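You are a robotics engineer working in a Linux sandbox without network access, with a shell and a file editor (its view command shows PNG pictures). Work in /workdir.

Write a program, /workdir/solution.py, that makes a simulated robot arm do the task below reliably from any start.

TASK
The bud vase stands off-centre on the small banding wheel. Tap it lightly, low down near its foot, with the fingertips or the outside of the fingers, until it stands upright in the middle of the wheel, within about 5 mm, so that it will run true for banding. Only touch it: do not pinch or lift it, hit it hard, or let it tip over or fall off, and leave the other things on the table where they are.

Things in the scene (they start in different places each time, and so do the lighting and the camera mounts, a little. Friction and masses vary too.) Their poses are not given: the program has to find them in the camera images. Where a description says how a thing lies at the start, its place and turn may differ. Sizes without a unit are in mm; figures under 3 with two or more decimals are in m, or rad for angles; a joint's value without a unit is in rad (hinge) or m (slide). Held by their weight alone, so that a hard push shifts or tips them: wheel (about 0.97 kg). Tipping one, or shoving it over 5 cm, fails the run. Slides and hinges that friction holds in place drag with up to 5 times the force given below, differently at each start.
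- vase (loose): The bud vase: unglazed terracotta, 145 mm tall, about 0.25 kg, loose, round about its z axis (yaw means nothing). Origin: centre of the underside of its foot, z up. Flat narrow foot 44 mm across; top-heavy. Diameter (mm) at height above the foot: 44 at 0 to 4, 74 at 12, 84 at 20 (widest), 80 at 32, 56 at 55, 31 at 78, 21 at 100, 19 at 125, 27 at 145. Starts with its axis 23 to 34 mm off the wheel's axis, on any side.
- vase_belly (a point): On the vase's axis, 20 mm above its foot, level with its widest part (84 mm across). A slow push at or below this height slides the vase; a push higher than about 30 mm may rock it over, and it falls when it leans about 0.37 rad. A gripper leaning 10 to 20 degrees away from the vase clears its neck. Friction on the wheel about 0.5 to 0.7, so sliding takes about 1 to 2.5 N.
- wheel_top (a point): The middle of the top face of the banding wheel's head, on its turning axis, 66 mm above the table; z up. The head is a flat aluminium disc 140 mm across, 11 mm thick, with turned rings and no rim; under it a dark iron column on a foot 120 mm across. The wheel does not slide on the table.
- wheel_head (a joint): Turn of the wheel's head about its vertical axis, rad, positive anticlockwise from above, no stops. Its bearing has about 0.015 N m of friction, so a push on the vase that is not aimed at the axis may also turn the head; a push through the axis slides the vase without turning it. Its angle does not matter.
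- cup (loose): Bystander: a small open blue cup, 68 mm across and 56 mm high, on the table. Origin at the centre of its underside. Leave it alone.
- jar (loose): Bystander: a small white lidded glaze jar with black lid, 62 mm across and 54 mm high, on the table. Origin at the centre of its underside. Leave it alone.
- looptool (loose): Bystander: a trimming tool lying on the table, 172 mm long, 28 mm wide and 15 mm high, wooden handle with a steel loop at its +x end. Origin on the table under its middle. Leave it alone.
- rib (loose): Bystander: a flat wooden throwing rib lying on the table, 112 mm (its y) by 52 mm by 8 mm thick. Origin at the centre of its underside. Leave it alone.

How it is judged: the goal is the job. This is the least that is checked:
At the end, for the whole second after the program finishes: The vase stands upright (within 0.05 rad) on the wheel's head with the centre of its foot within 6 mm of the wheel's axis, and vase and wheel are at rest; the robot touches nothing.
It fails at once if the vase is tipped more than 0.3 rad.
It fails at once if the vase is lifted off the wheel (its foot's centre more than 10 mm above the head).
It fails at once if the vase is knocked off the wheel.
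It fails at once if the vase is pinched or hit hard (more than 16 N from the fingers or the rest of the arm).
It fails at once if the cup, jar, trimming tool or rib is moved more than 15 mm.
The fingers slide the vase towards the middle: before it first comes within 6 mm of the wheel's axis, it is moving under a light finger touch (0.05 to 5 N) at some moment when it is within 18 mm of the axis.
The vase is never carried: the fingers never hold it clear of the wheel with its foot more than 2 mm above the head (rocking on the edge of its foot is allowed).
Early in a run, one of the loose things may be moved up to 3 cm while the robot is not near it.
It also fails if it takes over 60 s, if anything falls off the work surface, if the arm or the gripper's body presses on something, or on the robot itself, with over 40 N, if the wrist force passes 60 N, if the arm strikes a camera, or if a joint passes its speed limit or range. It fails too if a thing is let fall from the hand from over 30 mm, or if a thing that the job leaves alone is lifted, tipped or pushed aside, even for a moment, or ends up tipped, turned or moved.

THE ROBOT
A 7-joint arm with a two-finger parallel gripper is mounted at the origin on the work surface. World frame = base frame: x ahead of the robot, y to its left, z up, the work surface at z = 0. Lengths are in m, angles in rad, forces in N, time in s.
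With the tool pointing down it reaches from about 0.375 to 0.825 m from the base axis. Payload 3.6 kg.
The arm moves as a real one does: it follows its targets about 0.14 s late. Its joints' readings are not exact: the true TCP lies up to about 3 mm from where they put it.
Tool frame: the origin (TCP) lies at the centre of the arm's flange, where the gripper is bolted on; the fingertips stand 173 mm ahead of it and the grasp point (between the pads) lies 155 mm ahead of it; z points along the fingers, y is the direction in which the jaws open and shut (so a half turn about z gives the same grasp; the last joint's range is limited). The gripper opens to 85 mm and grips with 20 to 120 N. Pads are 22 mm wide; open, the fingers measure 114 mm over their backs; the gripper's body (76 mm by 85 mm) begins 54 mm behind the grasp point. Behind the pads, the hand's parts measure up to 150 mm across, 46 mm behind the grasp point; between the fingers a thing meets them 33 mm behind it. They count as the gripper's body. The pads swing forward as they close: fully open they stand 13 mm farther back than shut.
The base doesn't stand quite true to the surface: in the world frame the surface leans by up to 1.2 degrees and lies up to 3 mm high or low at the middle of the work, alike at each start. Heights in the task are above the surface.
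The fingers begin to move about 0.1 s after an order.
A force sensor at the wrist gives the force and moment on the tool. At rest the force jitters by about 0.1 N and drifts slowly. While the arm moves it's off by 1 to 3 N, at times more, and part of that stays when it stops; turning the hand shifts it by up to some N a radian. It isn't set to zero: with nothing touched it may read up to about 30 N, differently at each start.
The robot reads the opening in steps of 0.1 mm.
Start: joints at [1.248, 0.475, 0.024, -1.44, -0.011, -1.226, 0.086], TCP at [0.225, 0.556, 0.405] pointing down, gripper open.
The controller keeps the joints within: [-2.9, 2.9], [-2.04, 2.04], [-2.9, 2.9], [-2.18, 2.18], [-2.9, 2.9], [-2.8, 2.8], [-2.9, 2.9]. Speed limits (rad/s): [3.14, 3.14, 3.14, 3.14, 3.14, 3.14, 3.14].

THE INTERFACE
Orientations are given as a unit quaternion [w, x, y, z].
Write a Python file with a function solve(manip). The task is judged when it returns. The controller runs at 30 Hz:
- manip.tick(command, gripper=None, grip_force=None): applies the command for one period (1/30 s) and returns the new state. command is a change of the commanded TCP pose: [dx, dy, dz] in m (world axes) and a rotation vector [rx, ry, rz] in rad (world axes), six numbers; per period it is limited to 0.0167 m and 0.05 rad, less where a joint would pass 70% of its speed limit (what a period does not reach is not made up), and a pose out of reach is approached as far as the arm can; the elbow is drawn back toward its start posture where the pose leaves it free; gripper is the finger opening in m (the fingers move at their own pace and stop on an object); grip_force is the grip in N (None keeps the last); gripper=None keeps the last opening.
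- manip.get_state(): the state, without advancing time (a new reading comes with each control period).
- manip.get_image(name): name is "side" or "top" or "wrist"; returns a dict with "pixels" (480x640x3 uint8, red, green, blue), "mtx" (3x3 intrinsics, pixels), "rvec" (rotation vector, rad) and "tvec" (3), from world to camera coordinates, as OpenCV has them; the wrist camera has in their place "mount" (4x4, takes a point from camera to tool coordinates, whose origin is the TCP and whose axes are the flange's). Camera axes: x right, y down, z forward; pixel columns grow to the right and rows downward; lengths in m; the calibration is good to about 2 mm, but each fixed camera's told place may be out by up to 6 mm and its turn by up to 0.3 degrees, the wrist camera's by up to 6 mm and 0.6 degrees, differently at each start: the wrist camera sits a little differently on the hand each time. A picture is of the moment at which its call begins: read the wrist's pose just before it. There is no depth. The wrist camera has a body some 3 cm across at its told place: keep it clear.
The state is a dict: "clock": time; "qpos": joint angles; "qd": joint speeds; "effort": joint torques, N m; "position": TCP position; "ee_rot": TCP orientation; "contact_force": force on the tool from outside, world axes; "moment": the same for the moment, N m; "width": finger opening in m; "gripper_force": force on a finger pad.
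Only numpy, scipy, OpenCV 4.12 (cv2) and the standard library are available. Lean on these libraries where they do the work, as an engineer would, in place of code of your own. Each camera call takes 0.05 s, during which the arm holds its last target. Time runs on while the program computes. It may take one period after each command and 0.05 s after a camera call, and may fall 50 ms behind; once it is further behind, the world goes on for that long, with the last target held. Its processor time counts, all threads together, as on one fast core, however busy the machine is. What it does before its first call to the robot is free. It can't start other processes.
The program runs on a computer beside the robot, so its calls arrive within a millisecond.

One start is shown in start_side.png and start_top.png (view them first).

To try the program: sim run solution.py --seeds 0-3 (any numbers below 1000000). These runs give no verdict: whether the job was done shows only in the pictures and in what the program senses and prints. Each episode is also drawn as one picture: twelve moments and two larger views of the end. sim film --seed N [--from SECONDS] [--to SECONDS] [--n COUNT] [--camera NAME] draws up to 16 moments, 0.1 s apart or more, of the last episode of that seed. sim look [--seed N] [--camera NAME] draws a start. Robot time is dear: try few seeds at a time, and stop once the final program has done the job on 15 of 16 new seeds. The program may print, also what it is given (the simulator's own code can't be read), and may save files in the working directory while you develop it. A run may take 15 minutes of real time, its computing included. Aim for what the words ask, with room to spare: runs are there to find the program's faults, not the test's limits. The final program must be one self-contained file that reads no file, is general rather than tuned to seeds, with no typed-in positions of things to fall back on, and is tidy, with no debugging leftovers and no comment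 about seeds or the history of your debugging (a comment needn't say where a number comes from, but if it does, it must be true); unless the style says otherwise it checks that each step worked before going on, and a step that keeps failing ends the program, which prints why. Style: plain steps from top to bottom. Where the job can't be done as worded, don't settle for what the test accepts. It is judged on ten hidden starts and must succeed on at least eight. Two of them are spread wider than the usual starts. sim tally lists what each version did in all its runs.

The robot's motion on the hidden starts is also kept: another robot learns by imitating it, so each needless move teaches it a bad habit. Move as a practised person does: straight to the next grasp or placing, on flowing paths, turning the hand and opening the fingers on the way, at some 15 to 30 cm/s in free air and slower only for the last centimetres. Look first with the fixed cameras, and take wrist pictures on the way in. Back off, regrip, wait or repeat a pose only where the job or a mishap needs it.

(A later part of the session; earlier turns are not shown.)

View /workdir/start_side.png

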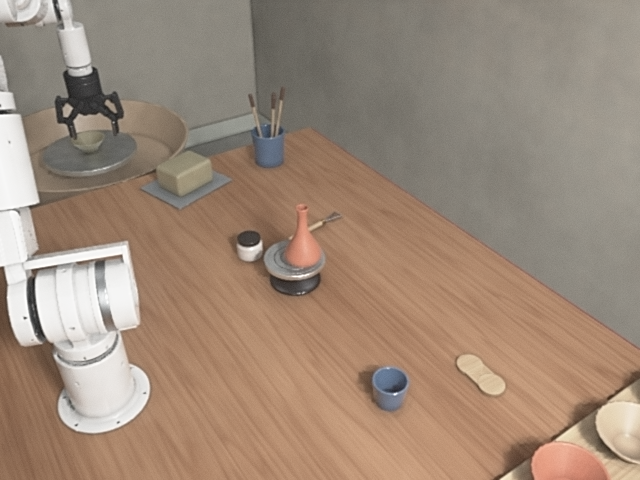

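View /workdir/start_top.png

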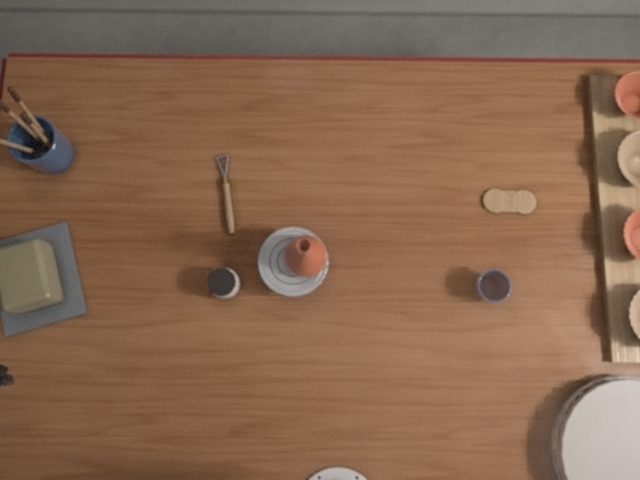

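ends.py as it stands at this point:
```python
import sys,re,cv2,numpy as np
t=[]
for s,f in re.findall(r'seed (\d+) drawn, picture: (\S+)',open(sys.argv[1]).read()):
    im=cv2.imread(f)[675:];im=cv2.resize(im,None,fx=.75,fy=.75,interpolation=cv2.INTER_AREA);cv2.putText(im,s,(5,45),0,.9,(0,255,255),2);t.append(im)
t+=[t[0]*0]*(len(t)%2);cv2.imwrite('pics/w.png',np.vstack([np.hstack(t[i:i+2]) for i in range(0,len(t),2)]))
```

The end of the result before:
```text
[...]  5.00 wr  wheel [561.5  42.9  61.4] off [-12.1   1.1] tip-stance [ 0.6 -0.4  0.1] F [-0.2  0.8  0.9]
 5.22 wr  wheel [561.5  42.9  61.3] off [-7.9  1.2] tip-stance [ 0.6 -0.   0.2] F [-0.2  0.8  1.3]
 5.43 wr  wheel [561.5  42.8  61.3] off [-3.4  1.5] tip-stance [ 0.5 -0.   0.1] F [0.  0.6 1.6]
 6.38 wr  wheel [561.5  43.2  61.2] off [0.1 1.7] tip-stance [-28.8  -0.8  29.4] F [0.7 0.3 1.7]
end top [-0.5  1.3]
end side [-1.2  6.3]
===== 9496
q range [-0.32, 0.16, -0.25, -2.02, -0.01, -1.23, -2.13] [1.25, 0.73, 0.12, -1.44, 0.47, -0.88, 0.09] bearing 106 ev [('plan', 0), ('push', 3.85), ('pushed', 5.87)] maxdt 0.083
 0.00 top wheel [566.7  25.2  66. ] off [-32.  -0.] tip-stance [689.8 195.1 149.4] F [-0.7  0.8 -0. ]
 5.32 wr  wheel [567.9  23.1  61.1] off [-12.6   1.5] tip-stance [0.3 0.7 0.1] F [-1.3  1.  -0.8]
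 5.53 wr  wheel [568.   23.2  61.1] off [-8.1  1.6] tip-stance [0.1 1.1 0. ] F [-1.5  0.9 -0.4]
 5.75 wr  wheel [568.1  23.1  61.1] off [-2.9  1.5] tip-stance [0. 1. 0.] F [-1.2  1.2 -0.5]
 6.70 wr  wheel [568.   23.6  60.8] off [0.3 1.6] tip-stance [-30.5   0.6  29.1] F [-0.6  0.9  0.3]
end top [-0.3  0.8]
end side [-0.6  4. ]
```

```bash
cd /workdir; sim run solution.py --seeds 300-307 --film | tee a.txt | grep -v drawn; python3 ends.py a.txt
```

View /workdir/pics/w.png

```text
seed 300: ran (7.98 s)
  peaks (forces smoothed over 0.04 s; joint_speed as a share of its limit): {'wrist_N': 2.63, 'joint_speed': 0.37}
  printed:
    The vase stands 2.2 mm from the wheel's axis.
seed 301: ran (7.27 s)
  peaks (forces smoothed over 0.04 s; joint_speed as a share of its limit): {'wrist_N': 1.08, 'joint_speed': 0.29}
  printed:
    The vase stands 0.3 mm from the wheel's axis.
seed 302: ran (8.28 s)
  peaks (forces smoothed over 0.04 s; joint_speed as a share of its limit): {'wrist_N': 1.71, 'joint_speed': 0.28}
  printed:
    The vase stands 2.0 mm from the wheel's axis.
seed 303: ran (7.92 s)
  peaks (forces smoothed over 0.04 s; joint_speed as a share of its limit): {'wrist_N': 2.78, 'joint_speed': 0.34}
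  printed:
    The vase stands 0.8 mm from the wheel's axis.
seed 304: ran (7.65 s)
  peaks (forces smoothed over 0.04 s; joint_speed as a share of its limit): {'wrist_N': 1.49, 'joint_speed': 0.4}
  printed:
    The vase stands 0.3 mm from the wheel's axis.
seed 305: ran (8.32 s)
  peaks (forces smoothed over 0.04 s; joint_speed as a share of its limit): {'wrist_N': 1.88, 'joint_speed': 0.27}
  printed:
    The vase stands 0.8 mm from the wheel's axis.
seed 306: ran (7.33 s)
  peaks (forces smoothed over 0.04 s; joint_speed as a share of its limit): {'wrist_N': 1.16, 'joint_speed': 0.21}
  printed:
    The vase stands 2.1 mm from the wheel's axis.
seed 307: ran (6.85 s)
  peaks (forces smoothed over 0.04 s; joint_speed as a share of its limit): {'wrist_N': 1.73, 'joint_speed': 0.37}
  printed:
    The vase stands 0.2 mm from the wheel's axis.
8 run
```

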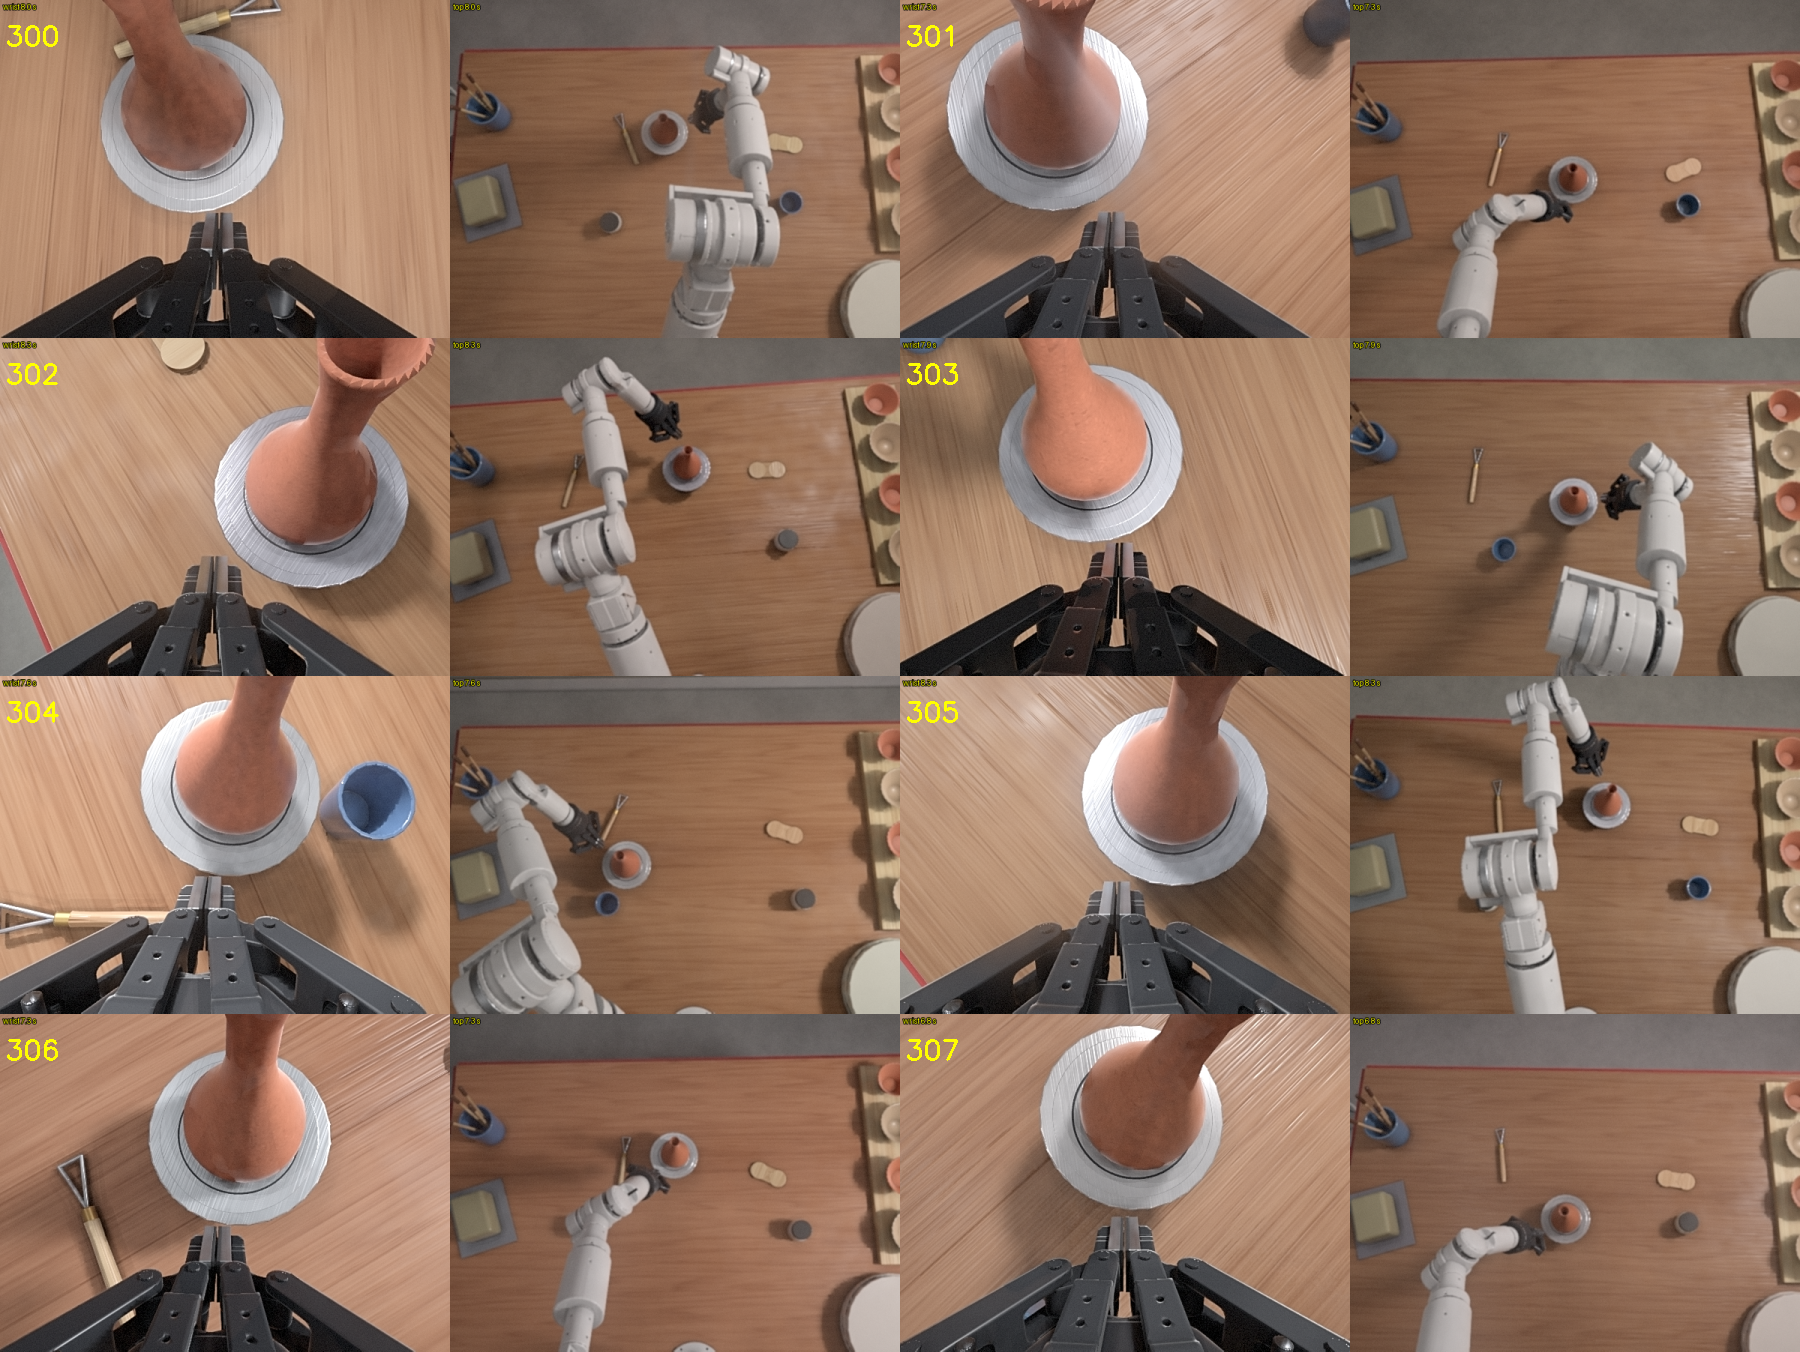

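```bash
cd /workdir; sim run solution.py --seeds 308-315 --film | tee b.txt | grep -v drawn; python3 ends.py b.txt; sim tally solution.py; awk 'length>110' solution.py; grep -n -i "seed\|open(" solution.py; cp $(grep -o '/workdir/pics/film\S*' b.txt | head -1) pics/one.png
```

View /workdir/pics/w.png

View /workdir/pics/one.png

```text
seed 308: ran (7.92 s)
  peaks (forces smoothed over 0.04 s; joint_speed as a share of its limit): {'wrist_N': 1.94, 'joint_speed': 0.38}
  printed:
    The vase stands 2.1 mm from the wheel's axis.
seed 309: ran (8.33 s)
  peaks (forces smoothed over 0.04 s; joint_speed as a share of its limit): {'wrist_N': 1.93, 'joint_speed': 0.24}
  printed:
    The vase stands 1.1 mm from the wheel's axis.
seed 310: ran (7.9 s)
  peaks (forces smoothed over 0.04 s; joint_speed as a share of its limit): {'wrist_N': 1.45, 'joint_speed': 0.34}
  printed:
    The vase stands 0.4 mm from the wheel's axis.
seed 311: ran (7.55 s)
  peaks (forces smoothed over 0.04 s; joint_speed as a share of its limit): {'wrist_N': 1.13, 'joint_speed': 0.34}
  printed:
    The vase stands 1.0 mm from the wheel's axis.
seed 312: ran (8.12 s)
  peaks (forces smoothed over 0.04 s; joint_speed as a share of its limit): {'wrist_N': 1.8, 'joint_speed': 0.32}
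  printed:
    The vase stands 1.0 mm from the wheel's axis.
seed 313: ran (8.7 s)
  peaks (forces smoothed over 0.04 s; joint_speed as a share of its limit): {'wrist_N': 2.04, 'joint_speed': 0.32}
  printed:
    The vase stands 0.5 mm from the wheel's axis.
seed 314: ran (7.32 s)
  peaks (forces smoothed over 0.04 s; joint_speed as a share of its limit): {'wrist_N': 1.49, 'joint_speed': 0.44}
  printed:
    The vase stands 1.4 mm from the wheel's axis.
seed 315: ran (7.6 s)
  peaks (forces smoothed over 0.04 s; joint_speed as a share of its limit): {'wrist_N': 1.7, 'joint_speed': 0.29}
  printed:
    The vase stands 1.0 mm from the wheel's axis.
8 run
versions 1-2: 9 runs
version 3, dbg.py: 2 runs, on seeds 2-3; peak wrist force 2 N, highest fall 0 mm, largest shift of a thing to be left alone 0 mm
version 4, dbg.py: 5 runs, on seeds 14,17,19-20,29; peak wrist force 2 N, highest fall 0 mm, largest shift of a thing to be left alone 0 mm
version 5, dbg.py: 5 runs, on seeds 19,94,99-100,110; peak wrist force 2 N, highest fall 0 mm, largest shift of a thing to be left alone 0 mm
version 6, dbg.py: 2 runs, on seeds 70,99; peak wrist force 2 N, highest fall 0 mm, largest shift of a thing to be left alone 0 mm
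version 7, f.py: 1 runs, on seeds 85; peak wrist force 3 N, highest fall 0 mm, largest shift of a thing to be left alone 0 mm
version 8, f.py: 1 runs, on seeds 10; peak wrist force 2 N, highest fall 0 mm, largest shift of a thing to be left alone 0 mm
version 9, f.py: 1 runs, on seeds 22; peak wrist force 3 N, highest fall 0 mm, largest shift of a thing to be left alone 0 mm
version 10, solution.py: 8 runs, on seeds 200-207; peak wrist force 2 N, highest fall 0 mm, largest shift of a thing to be left alone 0 mm
version 11, dbg.py: 1 runs, on seeds 203; peak wrist force 2 N, highest fall 0 mm, largest shift of a thing to be left alone 0 mm
version 12, dbg.py: 3 runs, on seeds 99,203,206; peak wrist force 2 N, highest fall 0 mm, largest shift of a thing to be left alone 0 mm
version 13, dbg.py: 2 runs, on seeds 203,206; peak wrist force 2 N, highest fall 0 mm, largest shift of a thing to be left alone 0 mm
version 14, solution.py as it stands: 16 runs, on seeds 300-315; peak wrist force 3 N, highest fall 0 mm, largest shift of a thing to be left alone 0 mm
```

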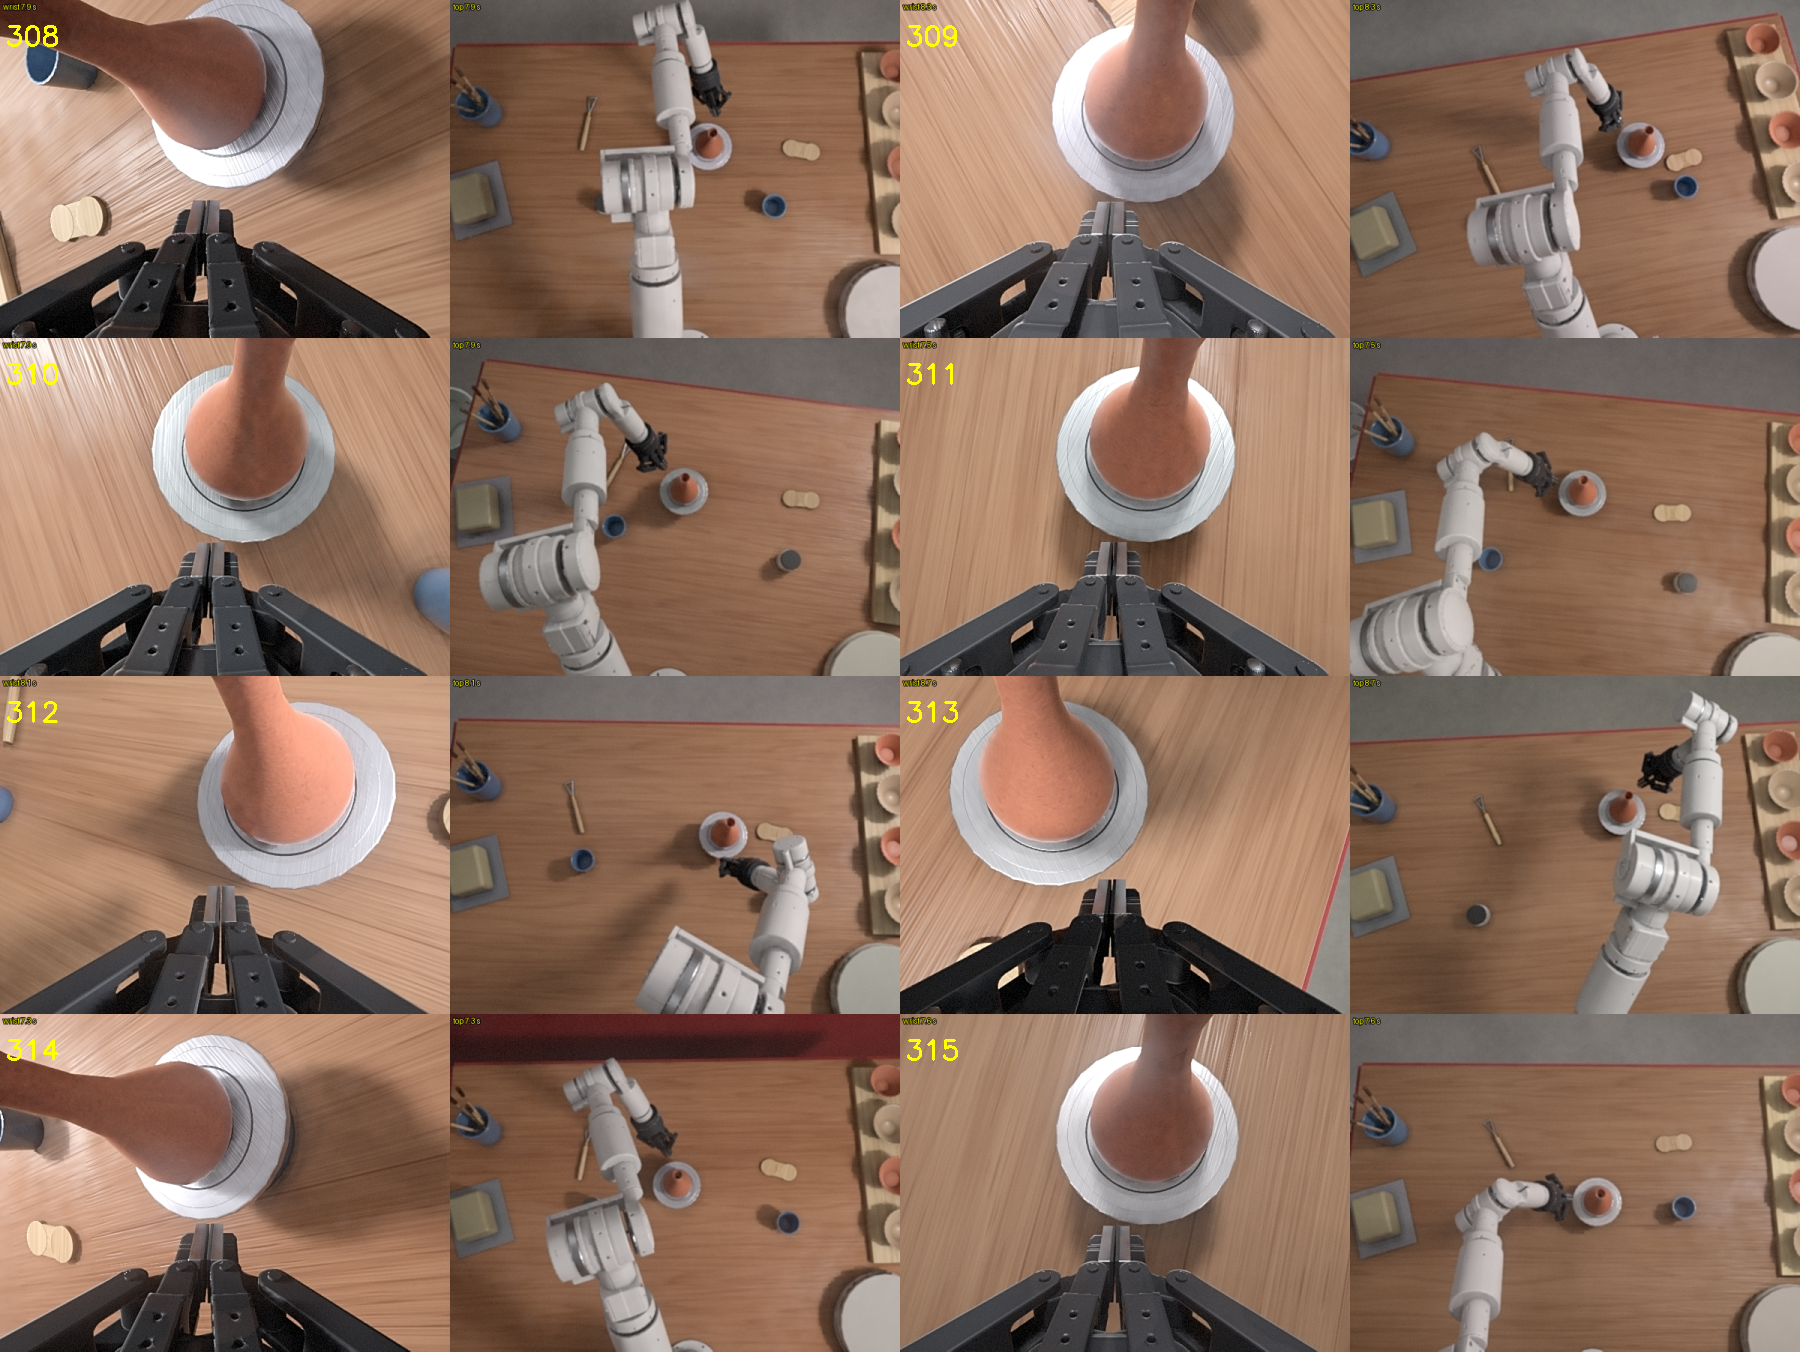

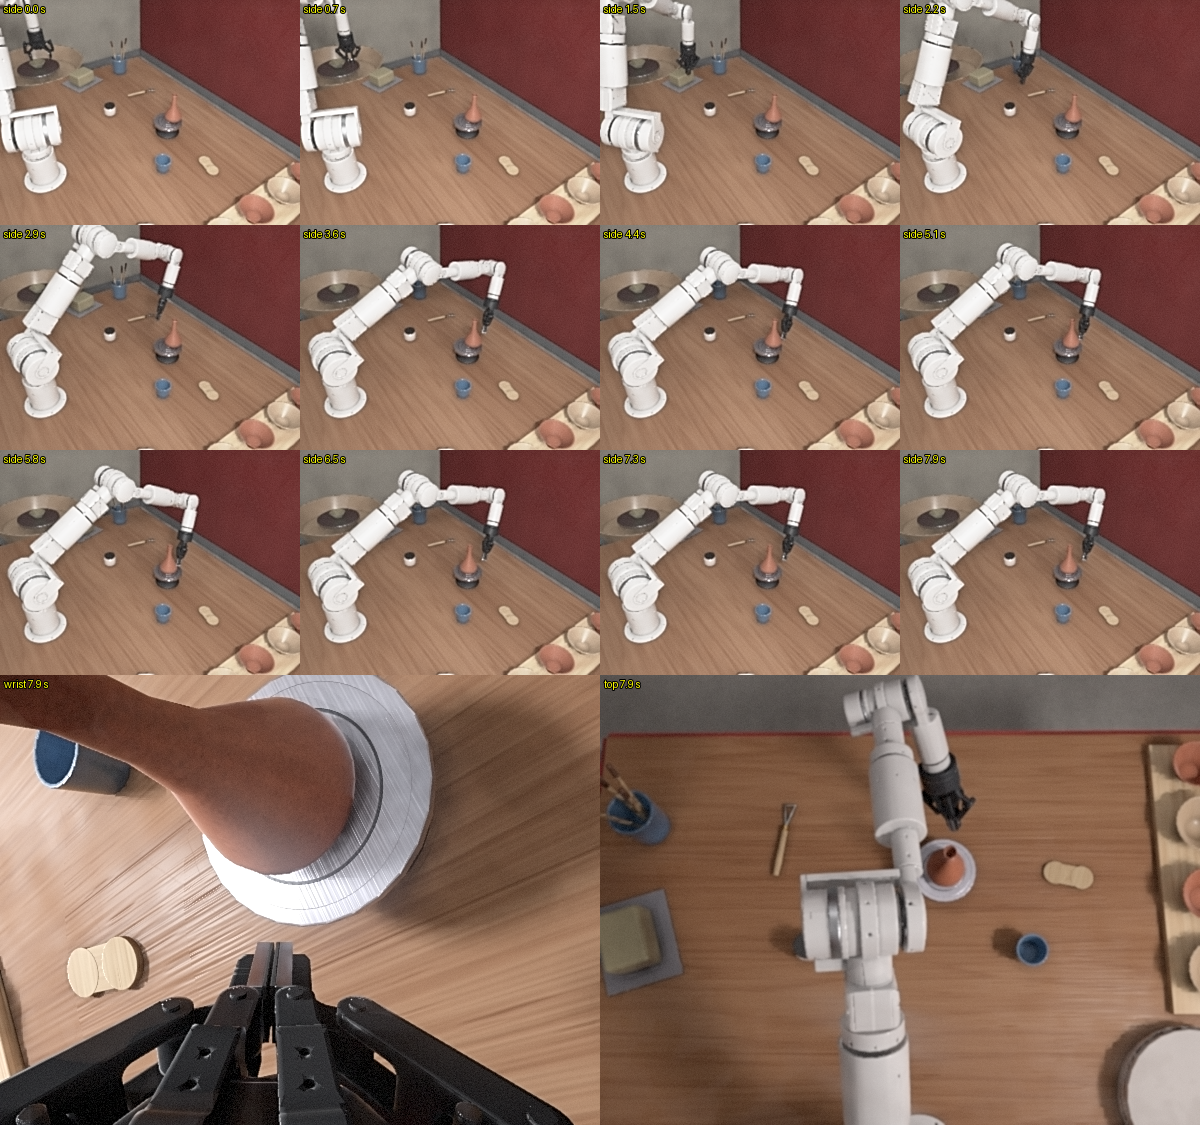

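```bash
cd /workdir && python3 -m py_compile solution.py && wc -l solution.py && sim tally
```

```text
652 solution.py
versions 1-2: 9 runs
version 3, dbg.py: 2 runs, on seeds 2-3; peak wrist force 2 N, highest fall 0 mm, largest shift of a thing to be left alone 0 mm
version 4, dbg.py: 5 runs, on seeds 14,17,19-20,29; peak wrist force 2 N, highest fall 0 mm, largest shift of a thing to be left alone 0 mm
version 5, dbg.py: 5 runs, on seeds 19,94,99-100,110; peak wrist force 2 N, highest fall 0 mm, largest shift of a thing to be left alone 0 mm
version 6, dbg.py: 2 runs, on seeds 70,99; peak wrist force 2 N, highest fall 0 mm, largest shift of a thing to be left alone 0 mm
version 7, f.py: 1 runs, on seeds 85; peak wrist force 3 N, highest fall 0 mm, largest shift of a thing to be left alone 0 mm
version 8, f.py: 1 runs, on seeds 10; peak wrist force 2 N, highest fall 0 mm, largest shift of a thing to be left alone 0 mm
version 9, f.py: 1 runs, on seeds 22; peak wrist force 3 N, highest fall 0 mm, largest shift of a thing to be left alone 0 mm
version 10, solution.py: 8 runs, on seeds 200-207; peak wrist force 2 N, highest fall 0 mm, largest shift of a thing to be left alone 0 mm
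version 11, dbg.py: 1 runs, on seeds 203; peak wrist force 2 N, highest fall 0 mm, largest shift of a thing to be left alone 0 mm
version 12, dbg.py: 3 runs, on seeds 99,203,206; peak wrist force 2 N, highest fall 0 mm, largest shift of a thing to be left alone 0 mm
version 13, dbg.py: 2 runs, on seeds 203,206; peak wrist force 2 N, highest fall 0 mm, largest shift of a thing to be left alone 0 mm
version 14, solution.py as it stands: 16 runs, on seeds 300-315; peak wrist force 3 N, highest fall 0 mm, largest shift of a thing to be left alone 0 mm
```

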